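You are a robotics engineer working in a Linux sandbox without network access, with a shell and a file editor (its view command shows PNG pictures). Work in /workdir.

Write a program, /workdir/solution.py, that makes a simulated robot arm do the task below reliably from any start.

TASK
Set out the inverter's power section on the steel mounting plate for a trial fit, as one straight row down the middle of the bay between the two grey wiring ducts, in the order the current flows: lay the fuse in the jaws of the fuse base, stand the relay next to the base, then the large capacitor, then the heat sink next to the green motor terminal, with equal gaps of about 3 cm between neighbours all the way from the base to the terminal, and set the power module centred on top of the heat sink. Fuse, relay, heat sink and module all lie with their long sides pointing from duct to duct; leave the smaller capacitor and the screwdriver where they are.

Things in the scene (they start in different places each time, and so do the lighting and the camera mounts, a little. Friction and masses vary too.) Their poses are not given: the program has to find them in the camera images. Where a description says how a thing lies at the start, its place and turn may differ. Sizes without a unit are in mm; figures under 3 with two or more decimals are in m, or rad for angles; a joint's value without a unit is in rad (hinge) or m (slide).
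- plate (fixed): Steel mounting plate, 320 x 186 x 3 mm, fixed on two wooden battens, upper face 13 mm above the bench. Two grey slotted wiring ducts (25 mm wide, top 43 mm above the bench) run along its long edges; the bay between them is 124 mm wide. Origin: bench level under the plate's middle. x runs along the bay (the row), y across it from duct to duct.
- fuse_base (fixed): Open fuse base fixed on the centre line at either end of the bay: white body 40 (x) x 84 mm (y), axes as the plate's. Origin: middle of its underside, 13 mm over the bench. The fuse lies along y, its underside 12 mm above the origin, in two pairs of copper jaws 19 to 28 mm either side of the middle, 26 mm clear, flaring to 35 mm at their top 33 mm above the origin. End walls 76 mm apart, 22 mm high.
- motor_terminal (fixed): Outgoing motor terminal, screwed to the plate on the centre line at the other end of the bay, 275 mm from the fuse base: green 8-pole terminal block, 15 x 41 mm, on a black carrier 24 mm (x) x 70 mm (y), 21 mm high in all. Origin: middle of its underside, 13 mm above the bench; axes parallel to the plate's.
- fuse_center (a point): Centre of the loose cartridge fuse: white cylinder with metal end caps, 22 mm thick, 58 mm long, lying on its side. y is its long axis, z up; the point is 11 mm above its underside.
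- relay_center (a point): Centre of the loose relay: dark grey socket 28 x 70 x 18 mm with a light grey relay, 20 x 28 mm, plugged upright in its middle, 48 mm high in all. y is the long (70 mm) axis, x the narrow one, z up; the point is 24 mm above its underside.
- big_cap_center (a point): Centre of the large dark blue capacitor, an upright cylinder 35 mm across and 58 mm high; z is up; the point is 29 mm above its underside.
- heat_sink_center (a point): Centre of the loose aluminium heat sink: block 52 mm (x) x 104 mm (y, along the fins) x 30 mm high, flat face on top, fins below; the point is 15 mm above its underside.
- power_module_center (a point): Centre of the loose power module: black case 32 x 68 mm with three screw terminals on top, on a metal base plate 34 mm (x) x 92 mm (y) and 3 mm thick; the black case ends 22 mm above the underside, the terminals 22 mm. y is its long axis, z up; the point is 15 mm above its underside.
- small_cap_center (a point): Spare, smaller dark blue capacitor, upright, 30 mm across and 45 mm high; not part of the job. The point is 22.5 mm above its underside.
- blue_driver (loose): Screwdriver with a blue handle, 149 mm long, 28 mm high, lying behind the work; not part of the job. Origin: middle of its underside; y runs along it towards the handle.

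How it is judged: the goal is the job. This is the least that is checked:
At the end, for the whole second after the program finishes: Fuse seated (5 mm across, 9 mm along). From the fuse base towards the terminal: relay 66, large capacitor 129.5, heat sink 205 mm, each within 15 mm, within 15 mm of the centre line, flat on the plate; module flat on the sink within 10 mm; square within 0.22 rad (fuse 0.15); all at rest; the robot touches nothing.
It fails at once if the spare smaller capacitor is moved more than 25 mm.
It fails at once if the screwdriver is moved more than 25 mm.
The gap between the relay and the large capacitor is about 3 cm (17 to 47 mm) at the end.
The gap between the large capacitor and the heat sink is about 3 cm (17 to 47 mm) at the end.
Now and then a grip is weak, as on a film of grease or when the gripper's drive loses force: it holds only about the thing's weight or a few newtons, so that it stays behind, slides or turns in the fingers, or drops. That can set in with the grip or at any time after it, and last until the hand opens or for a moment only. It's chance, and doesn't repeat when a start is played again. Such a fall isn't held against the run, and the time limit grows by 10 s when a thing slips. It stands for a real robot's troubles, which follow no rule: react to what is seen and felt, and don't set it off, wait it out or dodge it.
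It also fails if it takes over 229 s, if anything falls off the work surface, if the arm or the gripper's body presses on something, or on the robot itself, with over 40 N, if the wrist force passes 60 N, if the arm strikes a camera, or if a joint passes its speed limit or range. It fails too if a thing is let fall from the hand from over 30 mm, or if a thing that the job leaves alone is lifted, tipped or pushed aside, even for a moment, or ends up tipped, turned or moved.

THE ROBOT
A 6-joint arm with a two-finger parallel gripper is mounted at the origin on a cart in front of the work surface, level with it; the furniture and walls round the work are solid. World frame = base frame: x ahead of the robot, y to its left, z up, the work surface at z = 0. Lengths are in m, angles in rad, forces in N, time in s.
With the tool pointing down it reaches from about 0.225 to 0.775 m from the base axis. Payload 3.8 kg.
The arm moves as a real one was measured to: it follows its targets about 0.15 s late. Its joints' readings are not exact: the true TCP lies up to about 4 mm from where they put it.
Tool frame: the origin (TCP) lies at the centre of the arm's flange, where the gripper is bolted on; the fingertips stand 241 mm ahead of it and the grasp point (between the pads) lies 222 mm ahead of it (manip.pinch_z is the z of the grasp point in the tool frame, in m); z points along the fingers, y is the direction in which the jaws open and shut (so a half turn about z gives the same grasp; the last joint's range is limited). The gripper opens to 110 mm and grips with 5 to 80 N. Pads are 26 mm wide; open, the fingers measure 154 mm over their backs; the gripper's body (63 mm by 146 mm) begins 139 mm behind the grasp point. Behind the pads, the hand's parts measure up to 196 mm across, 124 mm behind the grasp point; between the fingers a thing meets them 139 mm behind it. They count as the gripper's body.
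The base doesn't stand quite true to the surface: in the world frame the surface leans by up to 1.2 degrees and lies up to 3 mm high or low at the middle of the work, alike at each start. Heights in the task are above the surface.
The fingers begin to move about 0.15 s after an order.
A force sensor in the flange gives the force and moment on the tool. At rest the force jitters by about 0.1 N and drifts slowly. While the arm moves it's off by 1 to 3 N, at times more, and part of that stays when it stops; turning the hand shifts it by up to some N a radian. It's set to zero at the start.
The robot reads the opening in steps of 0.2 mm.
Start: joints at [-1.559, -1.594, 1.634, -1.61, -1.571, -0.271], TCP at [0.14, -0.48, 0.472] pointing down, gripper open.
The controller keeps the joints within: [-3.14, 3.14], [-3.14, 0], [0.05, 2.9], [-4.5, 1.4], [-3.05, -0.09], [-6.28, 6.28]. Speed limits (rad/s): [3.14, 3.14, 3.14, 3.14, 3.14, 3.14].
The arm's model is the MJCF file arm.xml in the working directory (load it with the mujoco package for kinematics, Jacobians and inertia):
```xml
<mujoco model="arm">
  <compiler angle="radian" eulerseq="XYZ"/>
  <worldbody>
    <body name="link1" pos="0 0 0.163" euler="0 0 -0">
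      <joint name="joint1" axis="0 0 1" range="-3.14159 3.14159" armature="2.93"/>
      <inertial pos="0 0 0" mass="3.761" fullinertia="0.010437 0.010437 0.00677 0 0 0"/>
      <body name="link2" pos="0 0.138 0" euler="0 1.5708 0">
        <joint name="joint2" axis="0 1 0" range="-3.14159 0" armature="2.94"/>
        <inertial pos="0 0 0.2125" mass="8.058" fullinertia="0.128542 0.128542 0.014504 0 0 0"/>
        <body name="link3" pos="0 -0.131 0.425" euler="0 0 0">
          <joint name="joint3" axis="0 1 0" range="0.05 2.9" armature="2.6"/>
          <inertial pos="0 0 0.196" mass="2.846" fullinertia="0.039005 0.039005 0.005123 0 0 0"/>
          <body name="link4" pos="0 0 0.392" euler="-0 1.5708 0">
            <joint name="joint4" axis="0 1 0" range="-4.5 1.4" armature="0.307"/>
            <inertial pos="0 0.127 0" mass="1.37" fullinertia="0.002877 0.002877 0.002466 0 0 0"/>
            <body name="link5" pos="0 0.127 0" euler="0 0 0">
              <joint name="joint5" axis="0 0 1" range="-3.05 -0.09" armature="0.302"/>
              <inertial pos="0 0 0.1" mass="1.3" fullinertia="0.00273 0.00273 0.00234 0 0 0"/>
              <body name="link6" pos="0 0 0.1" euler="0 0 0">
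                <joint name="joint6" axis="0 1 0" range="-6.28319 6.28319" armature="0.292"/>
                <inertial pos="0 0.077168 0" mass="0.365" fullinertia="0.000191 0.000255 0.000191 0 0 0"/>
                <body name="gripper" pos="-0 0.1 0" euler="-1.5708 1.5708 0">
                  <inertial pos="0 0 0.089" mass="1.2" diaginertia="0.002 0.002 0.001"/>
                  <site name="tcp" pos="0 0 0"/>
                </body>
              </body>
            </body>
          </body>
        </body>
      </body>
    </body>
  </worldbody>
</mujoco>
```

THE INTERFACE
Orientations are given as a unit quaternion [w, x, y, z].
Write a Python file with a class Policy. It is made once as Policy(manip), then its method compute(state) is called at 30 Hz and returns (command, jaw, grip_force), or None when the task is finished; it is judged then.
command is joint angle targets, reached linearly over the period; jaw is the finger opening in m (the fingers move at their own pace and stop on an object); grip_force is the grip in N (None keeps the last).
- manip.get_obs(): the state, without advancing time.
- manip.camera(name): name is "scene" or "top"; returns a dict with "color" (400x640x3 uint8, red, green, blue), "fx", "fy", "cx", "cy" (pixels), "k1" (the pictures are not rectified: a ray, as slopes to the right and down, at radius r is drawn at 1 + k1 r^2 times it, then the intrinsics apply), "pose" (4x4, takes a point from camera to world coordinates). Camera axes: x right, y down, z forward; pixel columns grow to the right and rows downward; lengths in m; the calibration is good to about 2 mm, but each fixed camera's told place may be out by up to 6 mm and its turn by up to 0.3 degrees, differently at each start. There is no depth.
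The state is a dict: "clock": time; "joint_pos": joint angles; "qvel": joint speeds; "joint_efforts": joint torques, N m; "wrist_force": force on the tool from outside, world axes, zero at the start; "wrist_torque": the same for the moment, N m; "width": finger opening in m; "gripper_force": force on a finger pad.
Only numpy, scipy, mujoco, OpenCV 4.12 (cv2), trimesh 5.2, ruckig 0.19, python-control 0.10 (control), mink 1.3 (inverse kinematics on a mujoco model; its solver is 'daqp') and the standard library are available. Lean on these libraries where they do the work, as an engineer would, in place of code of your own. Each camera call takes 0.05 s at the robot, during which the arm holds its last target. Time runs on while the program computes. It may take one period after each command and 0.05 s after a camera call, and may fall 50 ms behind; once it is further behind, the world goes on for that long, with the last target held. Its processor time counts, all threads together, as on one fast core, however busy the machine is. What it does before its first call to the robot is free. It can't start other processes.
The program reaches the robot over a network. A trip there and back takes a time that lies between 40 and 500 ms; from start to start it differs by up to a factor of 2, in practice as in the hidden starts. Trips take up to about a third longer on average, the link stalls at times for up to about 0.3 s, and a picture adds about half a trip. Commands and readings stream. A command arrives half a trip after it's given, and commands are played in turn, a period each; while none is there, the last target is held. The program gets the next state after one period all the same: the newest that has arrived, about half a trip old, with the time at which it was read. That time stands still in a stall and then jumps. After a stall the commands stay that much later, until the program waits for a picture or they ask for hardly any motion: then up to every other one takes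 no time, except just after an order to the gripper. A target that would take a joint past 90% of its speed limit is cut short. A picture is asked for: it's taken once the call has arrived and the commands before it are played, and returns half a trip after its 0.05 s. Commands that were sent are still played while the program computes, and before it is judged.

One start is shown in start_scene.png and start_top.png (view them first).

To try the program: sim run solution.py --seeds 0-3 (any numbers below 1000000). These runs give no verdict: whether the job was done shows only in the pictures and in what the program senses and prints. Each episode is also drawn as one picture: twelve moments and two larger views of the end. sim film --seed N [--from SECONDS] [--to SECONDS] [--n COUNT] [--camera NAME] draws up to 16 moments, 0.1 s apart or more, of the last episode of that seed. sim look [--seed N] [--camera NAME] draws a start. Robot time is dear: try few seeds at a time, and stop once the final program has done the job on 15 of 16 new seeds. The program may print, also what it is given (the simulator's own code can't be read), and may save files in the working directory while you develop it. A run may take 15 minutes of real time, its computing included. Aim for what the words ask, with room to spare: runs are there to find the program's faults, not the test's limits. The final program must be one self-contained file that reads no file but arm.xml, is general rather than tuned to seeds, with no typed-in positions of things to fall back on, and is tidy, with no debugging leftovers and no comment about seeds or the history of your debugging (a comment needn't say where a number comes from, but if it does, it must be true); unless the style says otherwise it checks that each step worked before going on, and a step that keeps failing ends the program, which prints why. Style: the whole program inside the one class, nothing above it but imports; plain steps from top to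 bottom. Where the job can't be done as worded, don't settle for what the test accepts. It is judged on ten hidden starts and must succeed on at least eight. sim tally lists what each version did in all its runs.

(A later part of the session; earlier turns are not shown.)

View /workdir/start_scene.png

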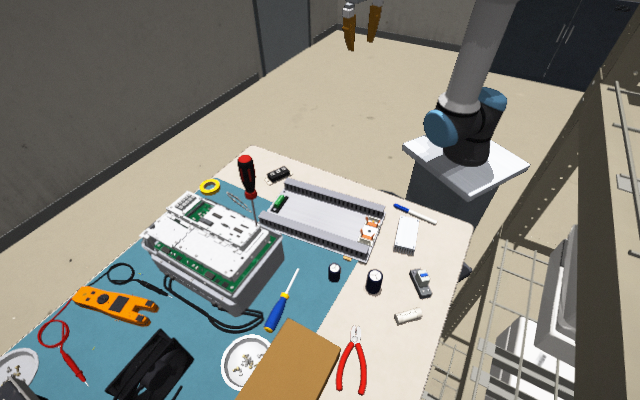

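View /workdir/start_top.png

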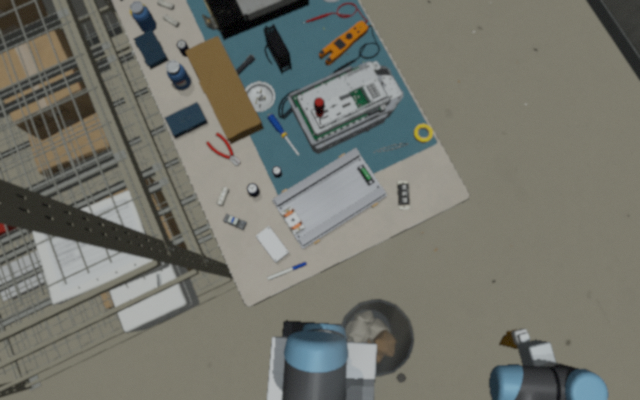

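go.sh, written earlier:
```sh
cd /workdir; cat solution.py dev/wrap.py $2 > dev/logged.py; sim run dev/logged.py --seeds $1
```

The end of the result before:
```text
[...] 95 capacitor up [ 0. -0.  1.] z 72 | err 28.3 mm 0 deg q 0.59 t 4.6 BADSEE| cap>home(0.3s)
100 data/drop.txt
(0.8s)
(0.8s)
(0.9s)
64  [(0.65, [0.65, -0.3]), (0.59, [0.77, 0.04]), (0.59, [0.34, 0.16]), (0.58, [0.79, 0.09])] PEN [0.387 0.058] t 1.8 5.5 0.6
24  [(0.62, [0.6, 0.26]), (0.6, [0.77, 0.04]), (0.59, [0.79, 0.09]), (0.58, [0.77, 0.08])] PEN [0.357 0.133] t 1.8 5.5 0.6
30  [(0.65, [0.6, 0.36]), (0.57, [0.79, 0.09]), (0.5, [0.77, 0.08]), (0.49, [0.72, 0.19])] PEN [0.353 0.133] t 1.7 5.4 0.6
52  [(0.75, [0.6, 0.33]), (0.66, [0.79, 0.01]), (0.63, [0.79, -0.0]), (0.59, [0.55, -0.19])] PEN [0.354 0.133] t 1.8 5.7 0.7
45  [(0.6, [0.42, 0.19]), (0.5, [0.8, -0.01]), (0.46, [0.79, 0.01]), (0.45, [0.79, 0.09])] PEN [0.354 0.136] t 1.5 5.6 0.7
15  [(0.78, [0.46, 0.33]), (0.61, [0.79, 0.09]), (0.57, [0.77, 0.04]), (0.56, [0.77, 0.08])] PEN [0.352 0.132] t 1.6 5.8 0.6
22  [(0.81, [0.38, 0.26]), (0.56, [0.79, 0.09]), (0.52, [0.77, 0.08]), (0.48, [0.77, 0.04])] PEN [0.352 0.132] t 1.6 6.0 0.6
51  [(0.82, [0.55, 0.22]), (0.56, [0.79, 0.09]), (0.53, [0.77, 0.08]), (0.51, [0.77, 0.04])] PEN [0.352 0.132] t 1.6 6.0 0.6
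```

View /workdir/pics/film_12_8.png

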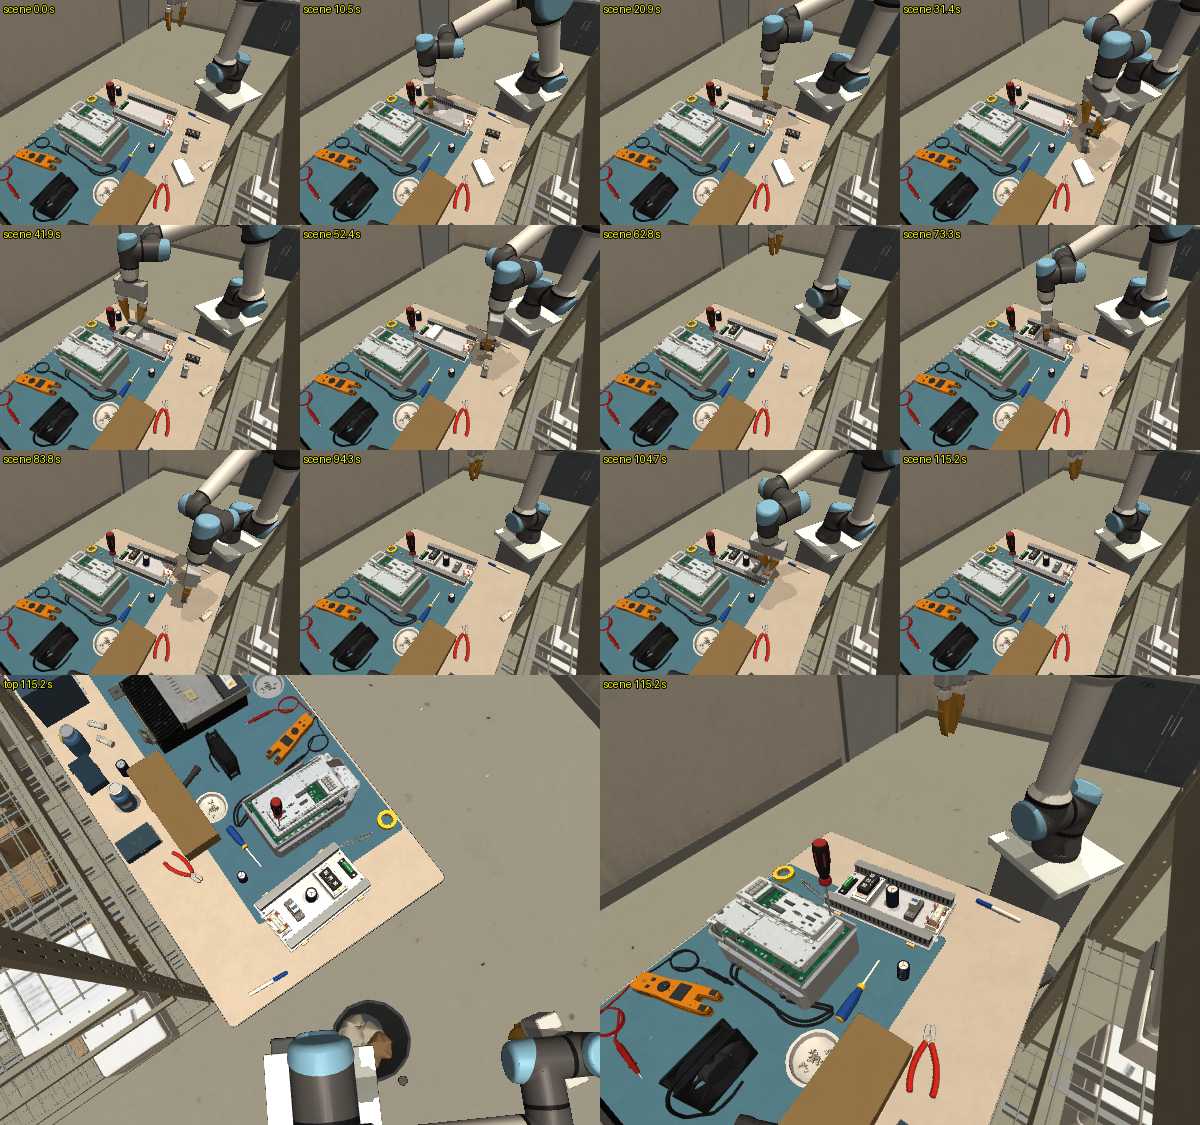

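```bash
cd /workdir; for s in $(seq 80 179); do for c in scene top; do f=$(sim look --seed $s --camera $c | awk '{print $2}'); mv $f data/look/${s}_$c.png; done; done; (cd dev; sed -i 's/range(80)/range(80,180)/' reg.py; python reg.py)
PYTHONPATH=dev python - <<'E'
from ed import *
meth('place','''
    def place(self, plan):
        """Carry the part low over what lies between, and set it down; tells whether it got there.

        It may have slid down in the fingers unnoticed, so the last 2 cm are done by feel.
        """
        hand = plan["place"]
        yield from self.travel(hand, self.carrying_height(plan), 0.6, self.hand_empty)
        yield from self.move(self.frame([0, 0, 0.02]) @ hand, 0.4, self.hand_empty)
        if not self.hand_empty():
            yield from self.feel([0, 0, -1], 0.026, lead=0.0035)
        if self.hand_empty():
            print(f"The {plan['name']} slipped from the fingers.")
            return False
        yield from self.let_go(plan["release"])
        return True
''')
rep('        self.weakest = min(self.weakest, state["gripper_force"])\n','')
rep("        self.weakest = 0.0                                     # least grip felt during a carry\n","")
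rep("def feel(self, direction, distance):","def feel(self, direction, distance, lead=0.0025):");rep("reached + 0.003, distance","reached + lead, distance")
rep('''            if self.pose[name][2, 2] < 0.99 or self.pose[name][2, 3] > self.drop(name) + 0.006 or least_room < 0:
''','''            if self.pose[name][2, 2] < 0.99 or self.pose[name][2, 3] > self.drop(name) + 0.006:
''')
rep("REACH = (0.28, 0.80)","REACH = (0.28, 0.775)")
rep('''        # A true match must also beat the explanation that it is bare bench, lit or in shadow.
''','''        # A true match looks unlike bare bench, lit or in shadow, but has bare bench round it.
''')
rep('''        places = []
''','''        bare = abs(cams[0]["image"] - cams[0]["empty"]).max(-1) < 0.06
        ring = 0.05 * np.array([turn[:3, 0] for turn in self.turns(24)])
        places = []
''')
rep('''                places.append((match + 0.2 * self.evidence(name, pose, cams)[1], pose))
''','''                clutter = 1 - self.sample(cams[0], bare, pose[:3, 3] + ring).mean() if name in self.holds else 0
                places.append((match + 0.2 * (self.evidence(name, pose, cams)[1] - clutter), pose))
''')
rep("if score > 0.4:\n            self.pose","if score > 0.35:\n            self.pose")
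rep("(spread + 0.1 * energy)","(spread + 0.04 * energy)")
E
python dev/off.py "range(180)" | sort -n > data/off.txt; python dev/sum.py; grep -v ALT data/off.txt; grep -o '^[0-9]*\|PEN.*\]' data/off.txt | paste - - | awk '{gsub(/[\[\]]/,""); if ($4<0.11||$4>0.15) print}'
```

```text
0  capa 0.92/0.42 q0.70 d1 spar 0.77/0.31 q-0.99 d0 modu 0.90/0.45 q0.77 d1 sink 1.03/0.18 q0.94 d2 rela 0.83/0.24 q0.87 d1 pen 0.92/0.80 q-0.97 d0 fuse 0.91/0.29 q0.86 d1 ALT [(0.91, [0.56, -0.18]), (0.29, [0.72, 0.18]), (0.25, [0.77, 0.04]), (0.18, [0.77, 0.08])] PEN [0.354 0.134] t 1.8 6.3 0.7
fuse 180 minscore 0.48 
  margin [(52, 0.7, 0.58, 0.77, 2.0), (67, 0.78, 0.64, 0.88, 3.0), (154, 0.56, 0.41, 0.73, 5.0), (106, 0.48, 0.31, 0.7, 4.0), (24, 0.67, 0.48, 0.79, 1.0)] 
  q [(117, 0.55, 0.34, 0.62, 2.0), (132, 0.71, 0.29, 0.68, 1.0), (151, 0.7, 0.42, 0.69, 4.0)] 
  d [(70, 0.77, 0.23, 0.81, 10.0), (45, 0.6, 0.3, 0.84, 9.0), (76, 0.78, 0.26, 0.88, 8.0), (65, 0.67, 0.24, 0.83, 7.0)]
rela 180 minscore 0.4 
  margin [(95, 0.4, 0.28, 0.33, 6.0), (117, 0.4, 0.2, 0.66, 1.0), (111, 0.5, 0.28, 0.78, 2.0), (123, 0.52, 0.24, 0.85, 2.0), (134, 0.66, 0.38, 0.82, 3.0)] 
  q [(95, 0.4, 0.28, 0.33, 6.0), (117, 0.4, 0.2, 0.66, 1.0), (162, 0.47, 0.16, 0.69, 2.0)] 
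  d [(95, 0.4, 0.28, 0.33, 6.0), (2, 0.65, 0.25, 0.83, 3.0), (30, 0.63, 0.21, 0.81, 3.0), (38, 0.82, 0.32, 0.78, 3.0)]
capa 180 minscore 0.69 
  margin [(111, 0.7, 0.44, 0.73, 1.0), (29, 0.74, 0.46, 0.67, 2.0), (117, 0.69, 0.38, 0.5, 1.0), (23, 0.78, 0.46, 0.73, 1.0), (162, 0.74, 0.41, 0.6, 1.0)] 
  q [(92, 0.82, 0.44, 0.5, 1.0), (117, 0.69, 0.38, 0.5, 1.0), (154, 0.79, 0.35, 0.51, 1.0)] 
  d [(179, 0.83, 0.41, 0.74, 3.0), (8, 0.9, 0.43, 0.66, 2.0), (10, 0.88, 0.4, 0.61, 2.0), (15, 0.9, 0.43, 0.74, 2.0)]
spar 180 minscore 0.5 
  margin [(95, 0.5, 0.42, -0.99, 0.0), (21, 0.75, 0.57, -0.99, 0.0), (48, 0.76, 0.54, -0.98, 0.0), (179, 0.74, 0.51, -0.99, 0.0), (169, 0.7, 0.46, -0.99, 0.0)] 
  q [(0, 0.77, 0.31, -0.99, 0.0), (3, 0.81, 0.4, -0.99, 0.0), (9, 0.79, 0.46, -0.99, 0.0)] 
  d [(0, 0.77, 0.31, -0.99, 0.0), (1, 0.82, 0.41, -0.98, 0.0), (2, 0.86, 0.45, -0.98, 0.0), (3, 0.81, 0.4, -0.99, 0.0)]
sink 180 minscore 0.72 
  margin [(112, 0.99, 0.61, 0.95, 2.0), (1, 0.84, 0.45, 0.95, 2.0), (129, 0.98, 0.59, 0.94, 2.0), (149, 0.99, 0.58, 0.96, 3.0), (27, 0.97, 0.54, 0.95, 1.0)] 
  q [(132, 0.86, 0.43, 0.72, 1.0), (78, 0.93, 0.13, 0.8, 1.0), (111, 0.79, 0.3, 0.81, 5.0)] 
  d [(90, 0.87, 0.35, 0.92, 6.0), (151, 0.93, 0.46, 0.89, 6.0), (111, 0.79, 0.3, 0.81, 5.0), (49, 0.94, 0.09, 0.95, 4.0)]
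modu 180 minscore 0.48 
  margin [(95, 0.48, 0.35, 0.13, 3.0), (34, 0.7, 0.45, 0.68, 1.0), (93, 0.78, 0.51, 0.73, 1.0), (3, 0.77, 0.48, 0.76, 2.0), (172, 0.79, 0.5, 0.78, 2.0)] 
  q [(95, 0.48, 0.35, 0.13, 3.0), (92, 0.8, 0.48, 0.59, 1.0), (177, 0.68, 0.28, 0.6, 2.0)] 
  d [(56, 0.75, 0.41, 0.81, 3.0), (90, 0.74, 0.37, 0.72, 3.0), (95, 0.48, 0.35, 0.13, 3.0), (111, 0.62, 0.22, 0.72, 3.0)]
pen 180 minscore 0.65 
  margin [(99, 0.82, 0.82, -0.8, 0.0), (171, 0.78, 0.78, -0.75, 0.0), (64, 0.82, 0.81, -0.77, 0.0), (130, 0.82, 0.81, -0.98, 0.0), (95, 0.84, 0.83, -0.98, 0.0)] 
  q [(117, 0.67, 0.66, -0.99, 0.0), (1, 0.88, 0.59, -0.98, 0.0), (3, 0.9, 0.8, -0.98, 0.0)] 
  d [(0, 0.92, 0.8, -0.97, 0.0), (1, 0.88, 0.59, -0.98, 0.0), (2, 0.97, 0.69, -0.97, 0.0), (3, 0.9, 0.8, -0.98, 0.0)]
14	PEN 0.387 0.059
24	PEN 0.387 0.056
72	PEN 0.384 0.056
89	PEN 0.396 0.059
103	PEN 0.387 0.056
117	PEN 0.577 0.191
```

```bash
cd /workdir; cat > dev/t6.py <<'E'
from rep import *
O=pickle.load(open('data/off.pkl','rb'))
save('dev/b.png',grid([np.vstack(O[s][:2]) for s in eval(sys.argv[1])],3))
E
python dev/t6.py 95,117,111,106,162,154; sed -i 's/if len(P)<7/if s<80/; s/in A\],9)/in A],10)/' dev/t7.py; python dev/t7.py; python dev/t8.py | grep -v lean
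```

View /workdir/dev/b.png

View /workdir/dev/a.png

```text
[ 0.055  0.43  -0.524] [0.738 0.735 0.68 ] [0.055 0.058 0.06  0.06  0.061 0.061 0.061 0.062 0.062 0.062 0.063 0.063 0.064 0.064 0.064 0.065 0.065 0.065 0.066 0.067]
```

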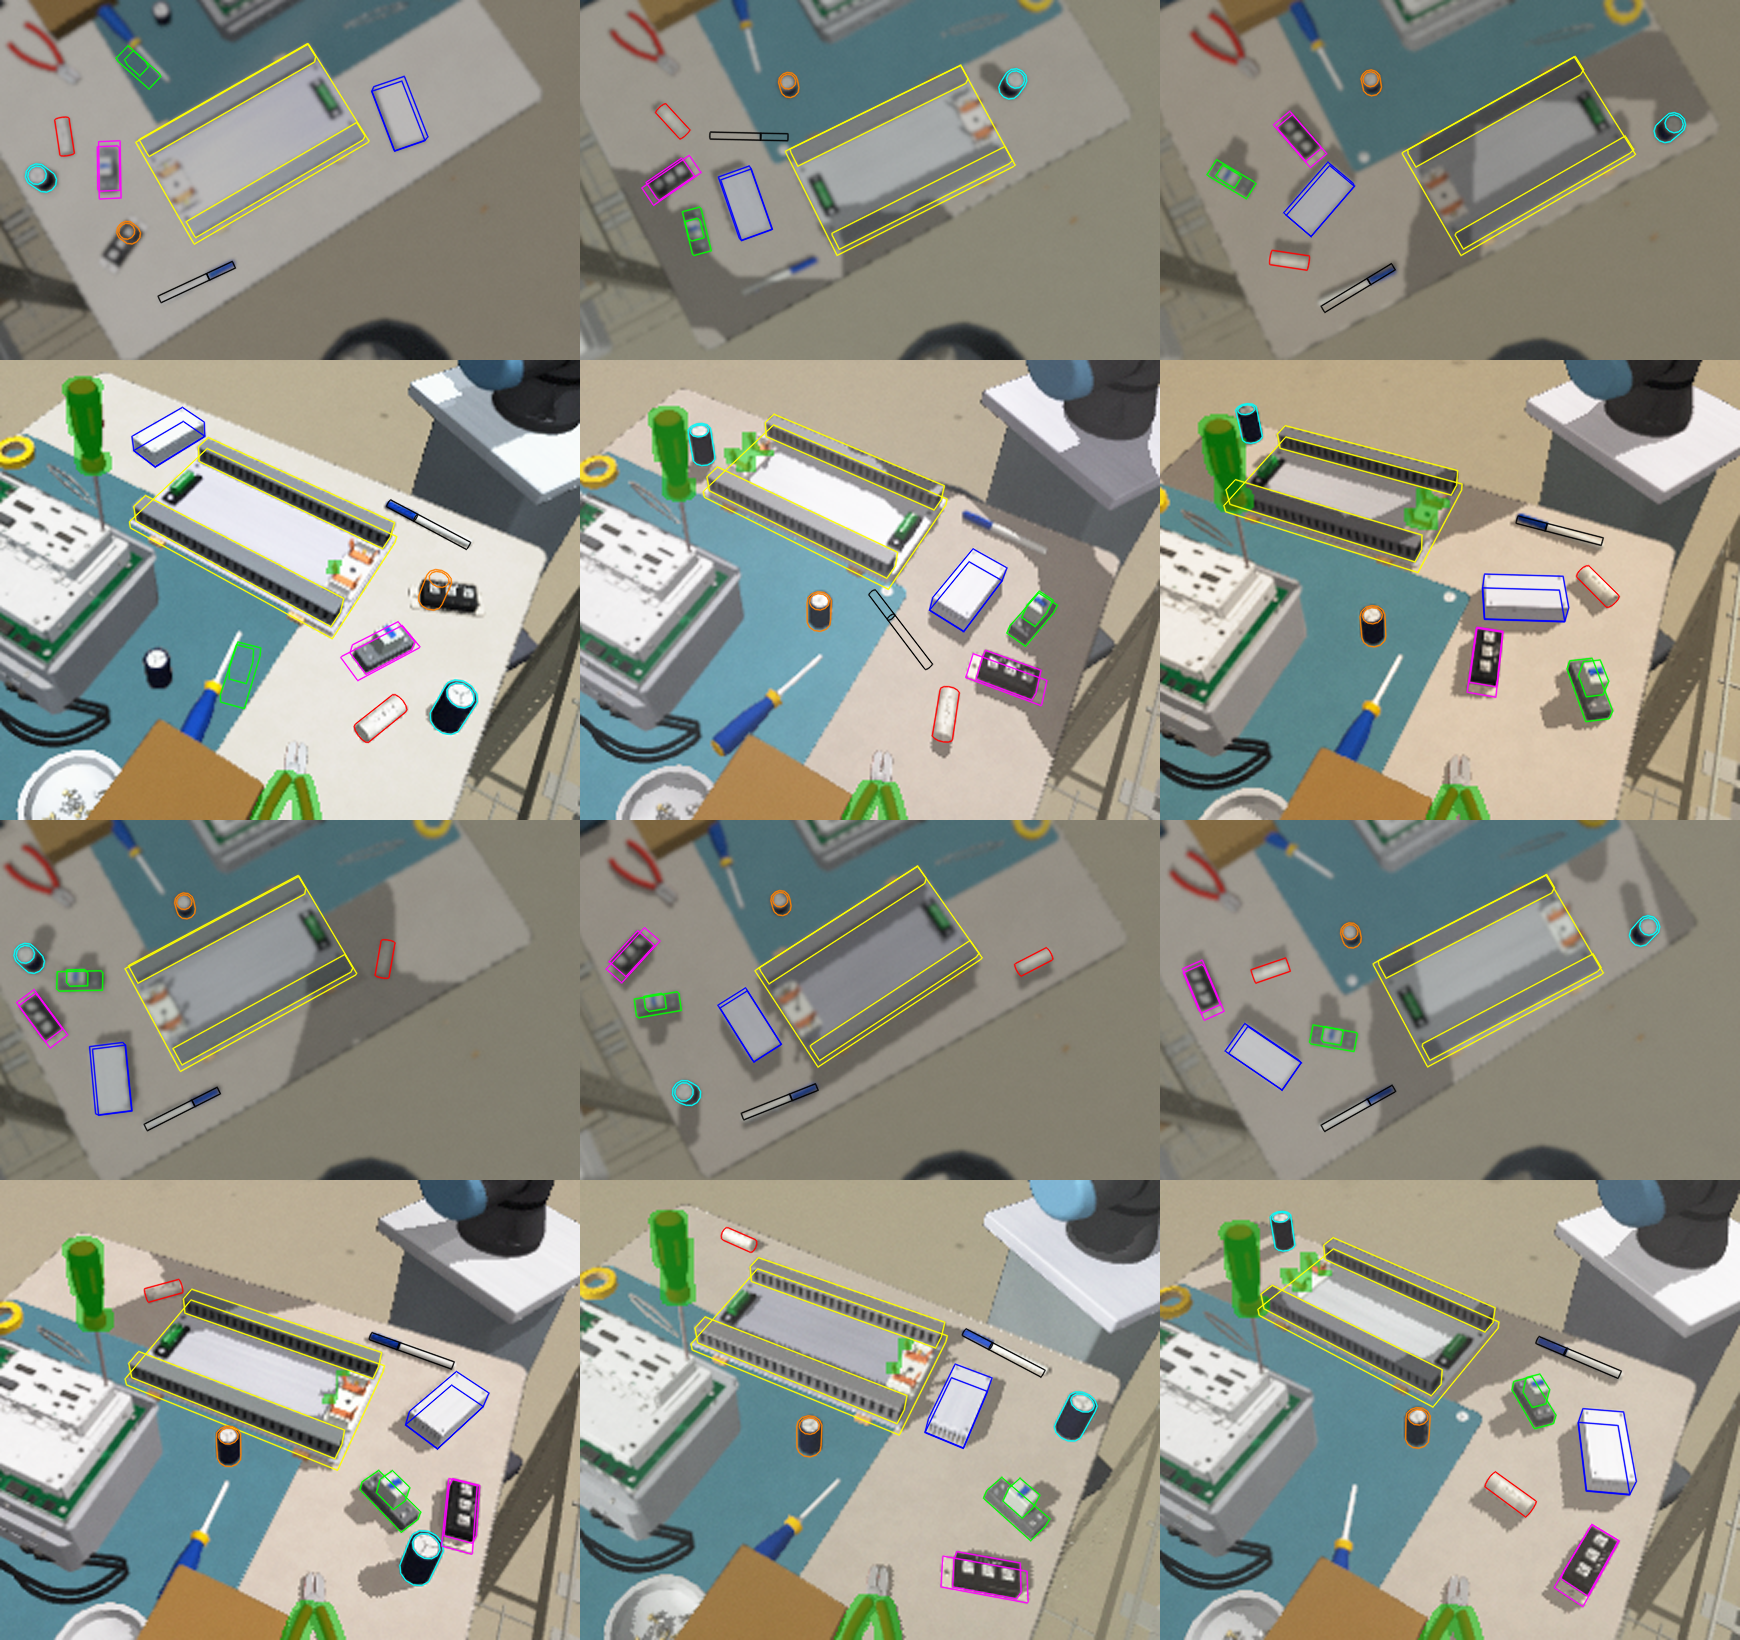

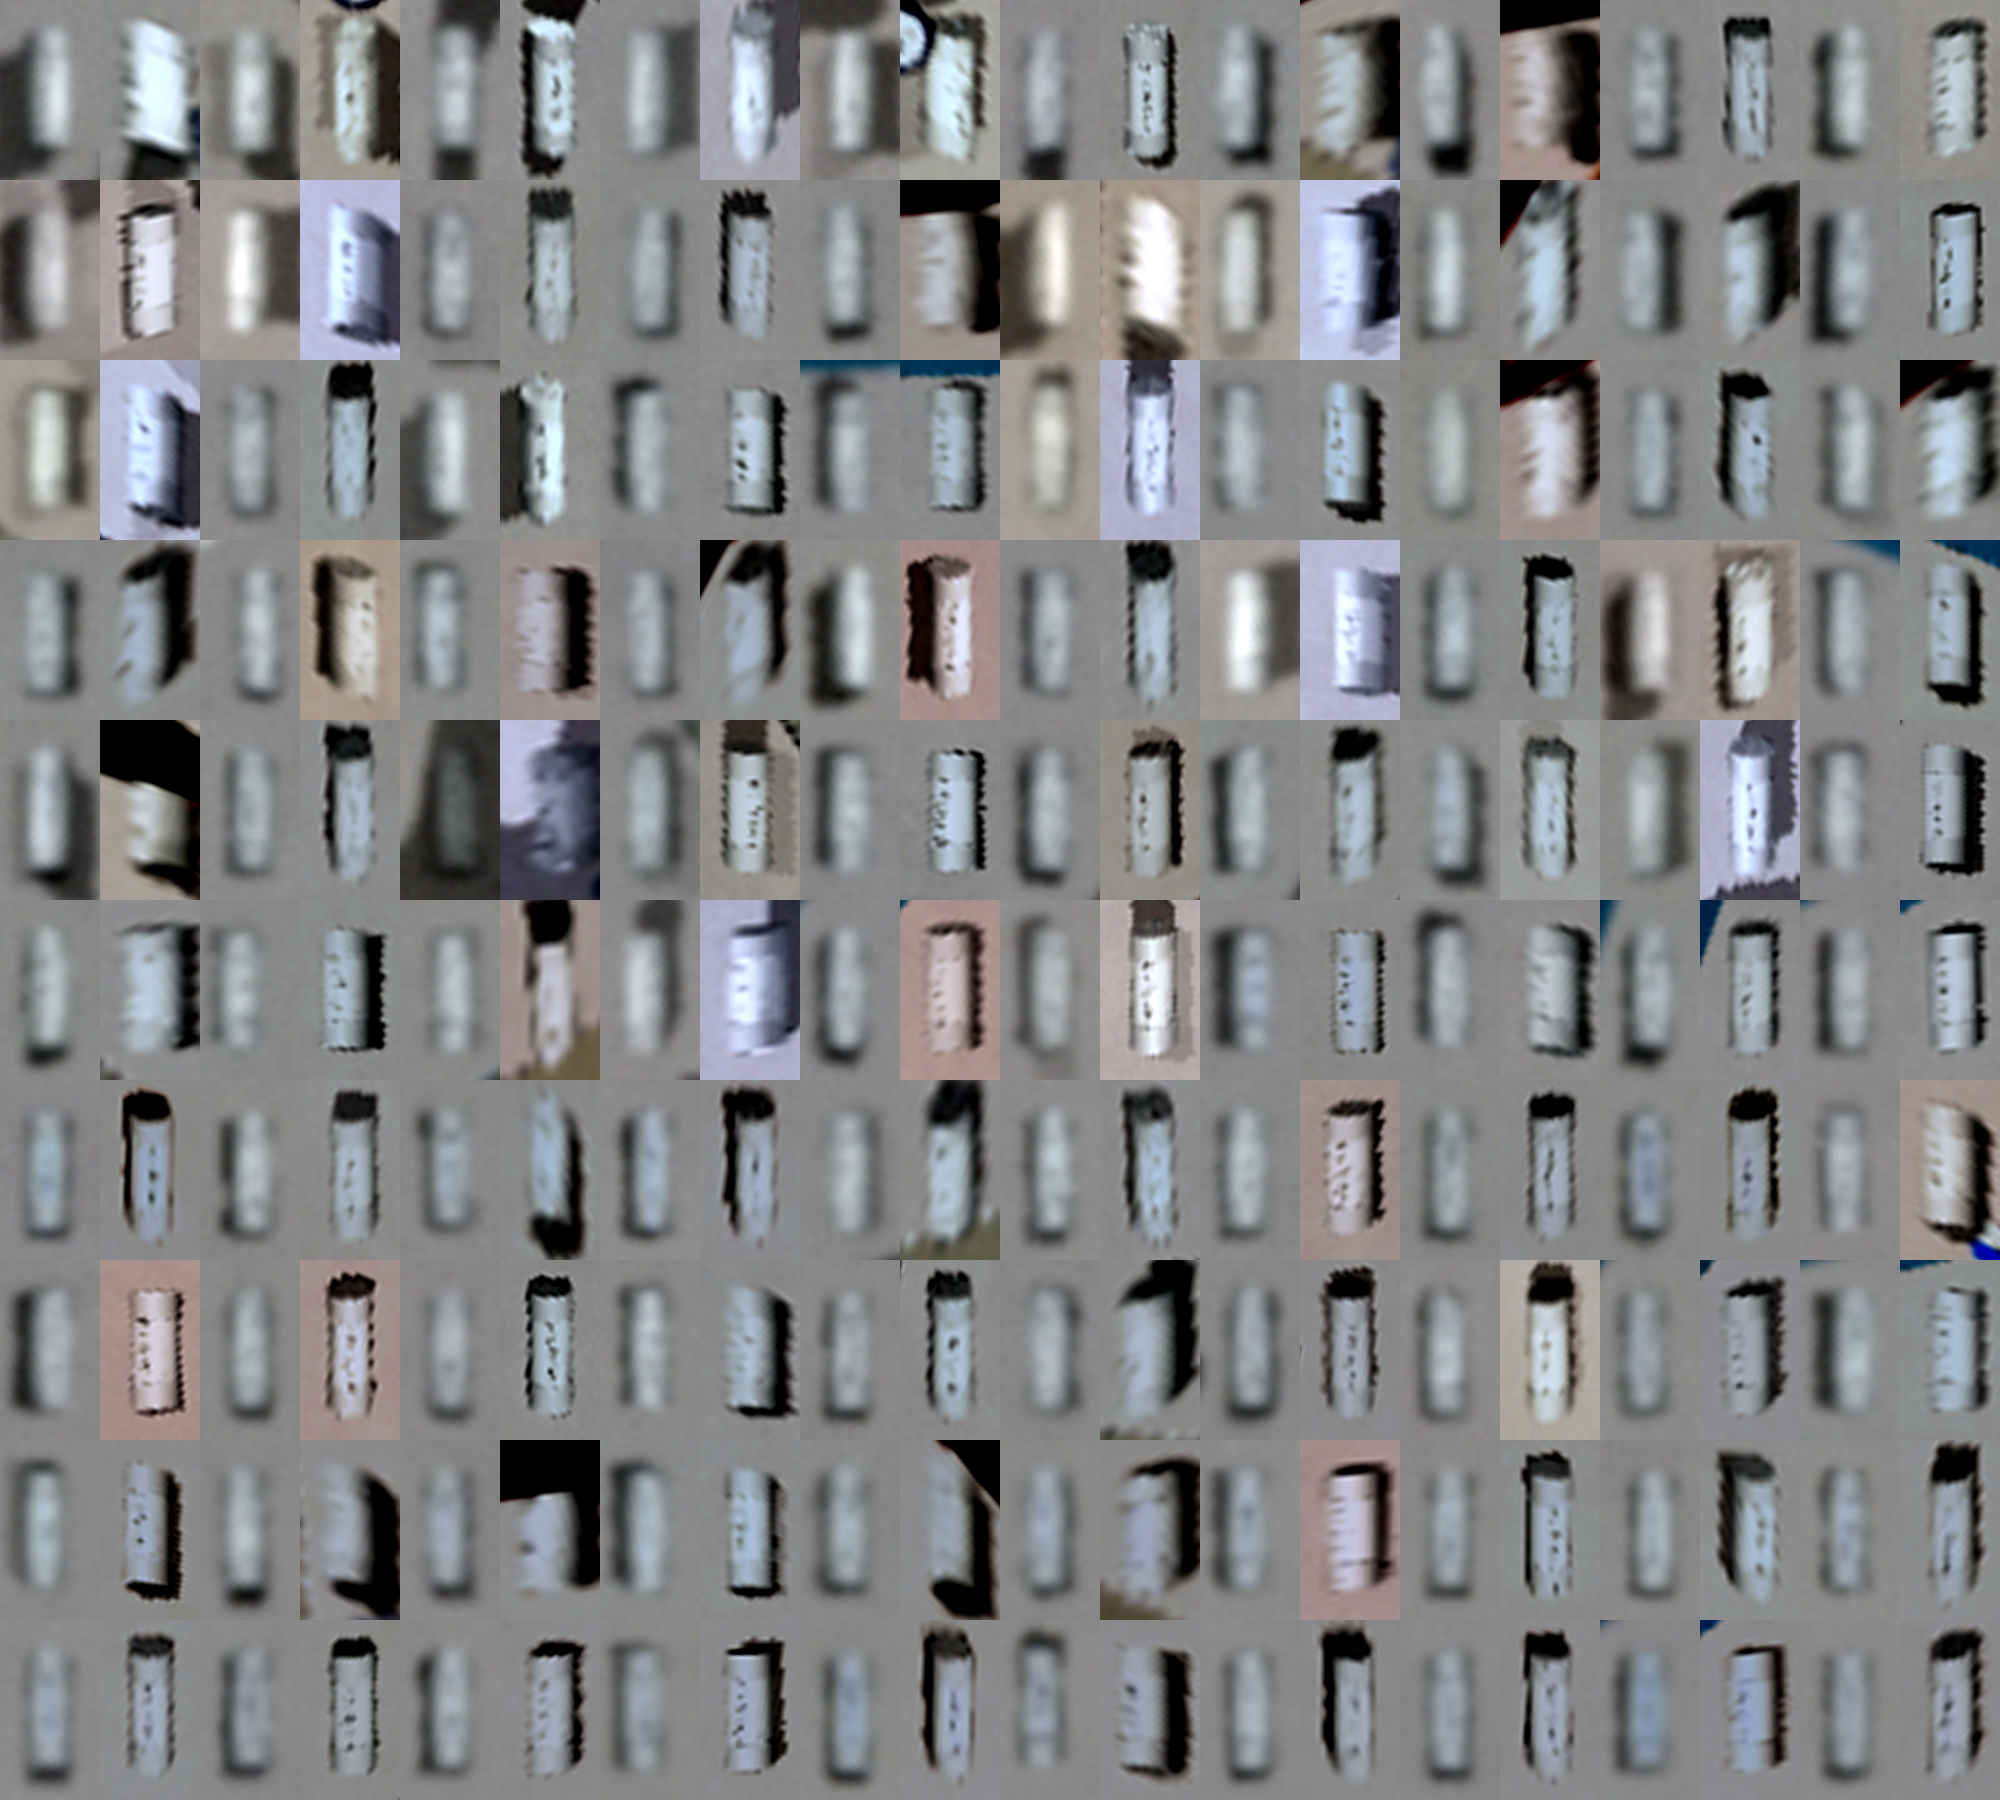

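```bash
cd /workdir; PYTHONPATH=dev python - <<'E'
from ed import *
rep('in "capacitor", "spare", "module", "sink", "relay", "pen", "fuse":','in "capacitor", "module", "sink", "relay", "spare", "pen", "fuse":')
rep('"capacitor", "spare", "module", "sink", "relay", "pen"','"capacitor", "module", "sink", "relay", "spare", "pen"','dev/off.py')
rep("if score > 0.35:\n","if score > (0.3 if name in self.holds else 0.55):\n")
rep('''        r, g, b = cv2.split(cv2.blur(cam["image"], (3, 3)))
        red = (r - g > 0.15) & (g - b < 0.15 * (r - g))
        handle = cv2.morphologyEx(cv2.dilate(red.astype(np.uint8), np.ones((3, 7))), cv2.MORPH_CLOSE, np.ones((31, 1)))
''','''        r, g, b = cv2.split(cam["image"])
        red = cv2.erode(((r - g > 0.15) & (g - b < 0.15 * (r - g))).astype(np.uint8), np.ones((5, 1)))
        handle = cv2.morphologyEx(cv2.dilate(red, np.ones((9, 9))), cv2.MORPH_CLOSE, np.ones((31, 1)))
''')
E
python dev/off.py "95,117,111,106,162,59" | cut -c1-200;python dev/t6.py 95,117,111,106,162,59
cat > dev/upset.py <<'E'

# test only: the first move of some parts ends with the part laid down badly, unknown to the program
Logged = Policy
class Policy(Logged):
    done = ()
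    def place(s, plan):
        n = plan['name']
        if n in s.done or n not in ('capacitor', 'relay', 'sink'): return (yield from super().place(plan))
        s.done += (n,); s.say('UPSET', n)
        if n == 'sink':
            P = s.pose['plate']; side = -np.sign(P[0, 1])
            bad = s.frame(side * P[:3, 1] * 0.03 + [0, 0, 0.03]) @ plan['place']
            return (yield from super().place({**plan, 'place': bad}))
        ax = s.pose[n][:3, 1] if n == 'relay' else s.hand[:3, 1]
        if np.cross(ax, [0, 0, 1]) @ [-0.4, -0.9, 0] < 0: ax = -ax
        yield from s.move(s.frame([0, 0, .018]) @ s.hand)
        yield from s.move(s.nudge(s.hand, np.r_[0, 0, 0, ax * 0.85]))
        yield from s.settle(); yield from s.let_go(.07); return True
E
bash dev/go.sh 0,5 dev/upset.py | grep -v feel
```

View /workdir/dev/b.png

```text
106  capa 0.97/0.46 q0.84 d2 modu 0.80/0.44 q0.71 d1 sink 0.94/0.49 q0.93 d1 rela 0.71/0.28 q0.83 d3 spar 0.84/0.29 q-0.98 d0 pen 0.96/0.85 q-0.91 d0 fuse 0.48/0.31 q0.70 d4 ALT [(0.48, [0.59, -0.19])
111  capa 0.70/0.43 q0.73 d1 modu 0.62/0.23 q0.72 d3 sink 0.79/0.30 q0.81 d5 rela 0.50/0.28 q0.78 d2 spar 0.82/0.31 q-0.99 d0 pen 0.89/0.78 q-0.98 d0 fuse 0.61/0.34 q0.82 d5 ALT [(0.61, [0.38, 0.24]),
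117  capa 0.69/0.38 q0.57 d1 modu 0.63/0.20 q0.61 d1 sink 0.83/0.17 q0.89 d2 rela 0.40/0.20 q0.66 d1 spar 0.73/0.22 q-0.99 d0 pen 0.67/0.66 q-0.99 d0 fuse 0.55/0.34 q0.62 d2 ALT [(0.55, [0.6, 0.31]), 
95  capa 0.96/0.40 q0.82 d2 modu 0.97/0.49 q0.79 d0 sink 0.95/0.23 q0.86 d3 rela 0.85/0.40 q0.80 d2 pen 0.83/0.83 q-0.97 d0 fuse 0.71/0.61 q0.82 d1 ALT [(0.71, [0.59, 0.34]), (0.61, [0.34, 0.15]), (0.
59  capa 0.95/0.40 q0.80 d2 modu 0.96/0.49 q0.79 d1 sink 0.86/0.17 q0.92 d2 rela 0.91/0.27 q0.82 d1 spar 0.79/0.34 q-0.98 d0 pen 0.87/0.79 q-0.98 d0 fuse 0.86/0.39 q0.91 d2 ALT [(0.86, [0.59, 0.41]), 
162  capa 0.74/0.41 q0.60 d1 modu 0.65/0.14 q0.80 d1 sink 0.87/0.20 q0.93 d1 rela 0.47/0.16 q0.69 d2 spar 0.77/0.21 q-0.99 d0 pen 0.96/0.68 q-0.97 d0 fuse 0.58/0.27 q0.82 d2 ALT [(0.58, [0.59, -0.27])
seed 0: stopped at 133.53 s: the arm or the gripper's body pressed on something with over 40 N (arm forearm on driver_in_screw_c2) (133.53 s, 18.68 s of it while the program computed)
  peaks (forces smoothed over 0.04 s; joint_speed as a share of its limit): {'wrist_N': 31.54, 'joint_speed': 0.8}
  printed:
    21.9 cal z@.55 0.4 slope [ 4.4 15.6] sights 6
    34.8 pick fuse from 21.9 [ 557.5 -181.3    4. ] lean 0.00 0.00 open 34 w 20.0/22 f 15.0 to [636.2 -88.9  29. ]
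    45.1   seen fuse mm [ 2.   0.6 -0. ] yaw 0.001 up 1.000 q 0.78
    51.8 pick relay from 45.1 [569.3 287.4  22. ] lean 0.00 0.00 open 38 w 19.9/20 f 15.0 to [610.7 -28.1  35. ]
    51.8 UPSET relay
    59.8   seen relay mm [316.  -84.4 -13. ] yaw -0.237 up 1.000 q 0.84
    70.3 pick relay from 59.8 [566.3 295.9  22. ] lean 0.00 0.00 open 38 w 19.9/20 f 15.0 to [610.7 -28.1  35. ]
    81.6   seen relay mm [ 0.2  0.6 -0. ] yaw 0.019 up 1.000 q 0.85
    88.3 pick sink from 81.6 [499.4 335.8   7. ] lean 0.00 0.00 open 64 w 50.2/52 f 15.0 to [556.9 100.1  20. ]
    88.3 UPSET sink
    98.7   seen sink mm [-0.5 12.9 12.4] yaw 0.048 up 0.980 q 0.94
    114.6 pick sink from 98.7 [544.2  93.5  32.6] lean 0.20 0.00 open 70 w 51.1/52 f 14.7 to [556.9 100.1  20. ]
    124.7   seen sink mm [ 0.6  5.  -0. ] yaw 0.016 up 1.000 q 0.92
    131.7 pick capacitor from 124.7 [620.3 350.7  24. ] lean 0.00 0.00 open 53 w 32.8/35 f 15.0 to [586.1  30.5  37. ]
    131.7 UPSET capacitor
seed 5: ran (191.17 s, 24.39 s of it while the program computed)
  peaks (forces smoothed over 0.04 s; joint_speed as a share of its limit): {'wrist_N': 29.45, 'joint_speed': 0.79}
  printed:
    19.6 cal z@.55 0.3 slope [ 4.3 15.3] sights 6
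    32.2 pick sink from 19.6 [603.5 275.2   7. ] lean 0.00 0.00 open 70 w 50.2/52 f 15.0 to [ 608.1 -144.8   20. ]
    32.2 UPSET sink
    41.7   seen sink mm [-2.3 -5.  -0. ] yaw 0.002 up 1.000 q 0.91
    47.4 pick module from 41.7 [411.6 257.9   5. ] lean 0.00 0.00 open 50 w 31.4/32 f 15.0 to [ 602.6 -145.    48. ]
    57.3   seen module mm [-0.4  1.1 -0. ] yaw 0.015 up 1.000 q 0.70
    64.3 pick capacitor from 57.3 [485.8 167.1  24. ] lean 0.00 0.00 open 53 w 32.8/35 f 15.0 to [574.1 -77.4  37. ]
    64.3 UPSET capacitor
    70.6   seen capacitor mm [-242.2   42.9  -24.8] yaw -0.000 up -0.000 q 0.83
    84.0 pick capacitor from 70.6 [509.3 154.6   5.2] lean 0.00 0.00 open 53 w 32.6/35 f 15.0 to [479.2 164.8   5.9]
    94.8   seen capacitor mm [-257.9   33.3  -24.8] yaw -0.000 up -0.000 q 0.80
    Poor grip on the capacitor: 33.0 mm, 10.8 N.
    110.4 pick capacitor from 94.8 [488.8 168.3  13. ] lean 0.79 0.79 open 53 w 53.0/35 f 0.0 to [576.  -81.2  40.8]
    113.5   seen capacitor mm [-257.9   33.4  -24.8] yaw -0.000 up -0.000 q 0.80
    124.0 pick capacitor from 113.5 [488.9 168.3  13. ] lean 0.79 0.79 open 53 w 32.5/35 f 15.0 to [576.  -81.2  40.8]
    134.9   seen capacitor mm [-0.9  2.1 -0. ] yaw -0.000 up 1.000 q 0.81
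    140.9 pick relay from 134.9 [511.5 264.1  23. ] lean 0.00 0.00 open 46 w 26.6/28 f 15.0 to [545.5 -20.7  36. ]
    140.9 UPSET relay
    147.9   seen relay mm [-268.5   78.8  -23. ] yaw 1.344 up -0.001 q 0.89
    161.5 pick relay from 147.9 [484.9 252.   13.3] lean 0.79 0.79 open 46 w 25.9/28 f 15.0 to [545.8 -21.3  47.3]
    173.0   seen relay mm [ 0.1  1.8 -0. ] yaw 0.023 up 1.000 q 0.82
    178.0 pick fuse from 173.0 [ 626.3 -320.4    4. ] lean 0.00 0.00 open 40 w 20.0/22 f 15.0 to [515.8  38.2  29. ]
    188.5   seen fuse mm [-0.5 -0.4 -0. ] yaw 0.029 up 1.000 q 0.86
    All five parts are seen in place.
    188.5 END fus [-0.5 -0.4 -0. ] rel [ 0.1  1.8 -0. ] cap [-0.9  2.1 -0. ] sin [-2.3 -5.  -0. ] mod [-0.4  1.1 -0. ]
    data/run_2439985.pkl
seed 0 drawn, picture: /workdir/pics/film_14_0.png
seed 5 drawn, picture: /workdir/pics/film_14_5.png
2 run
```

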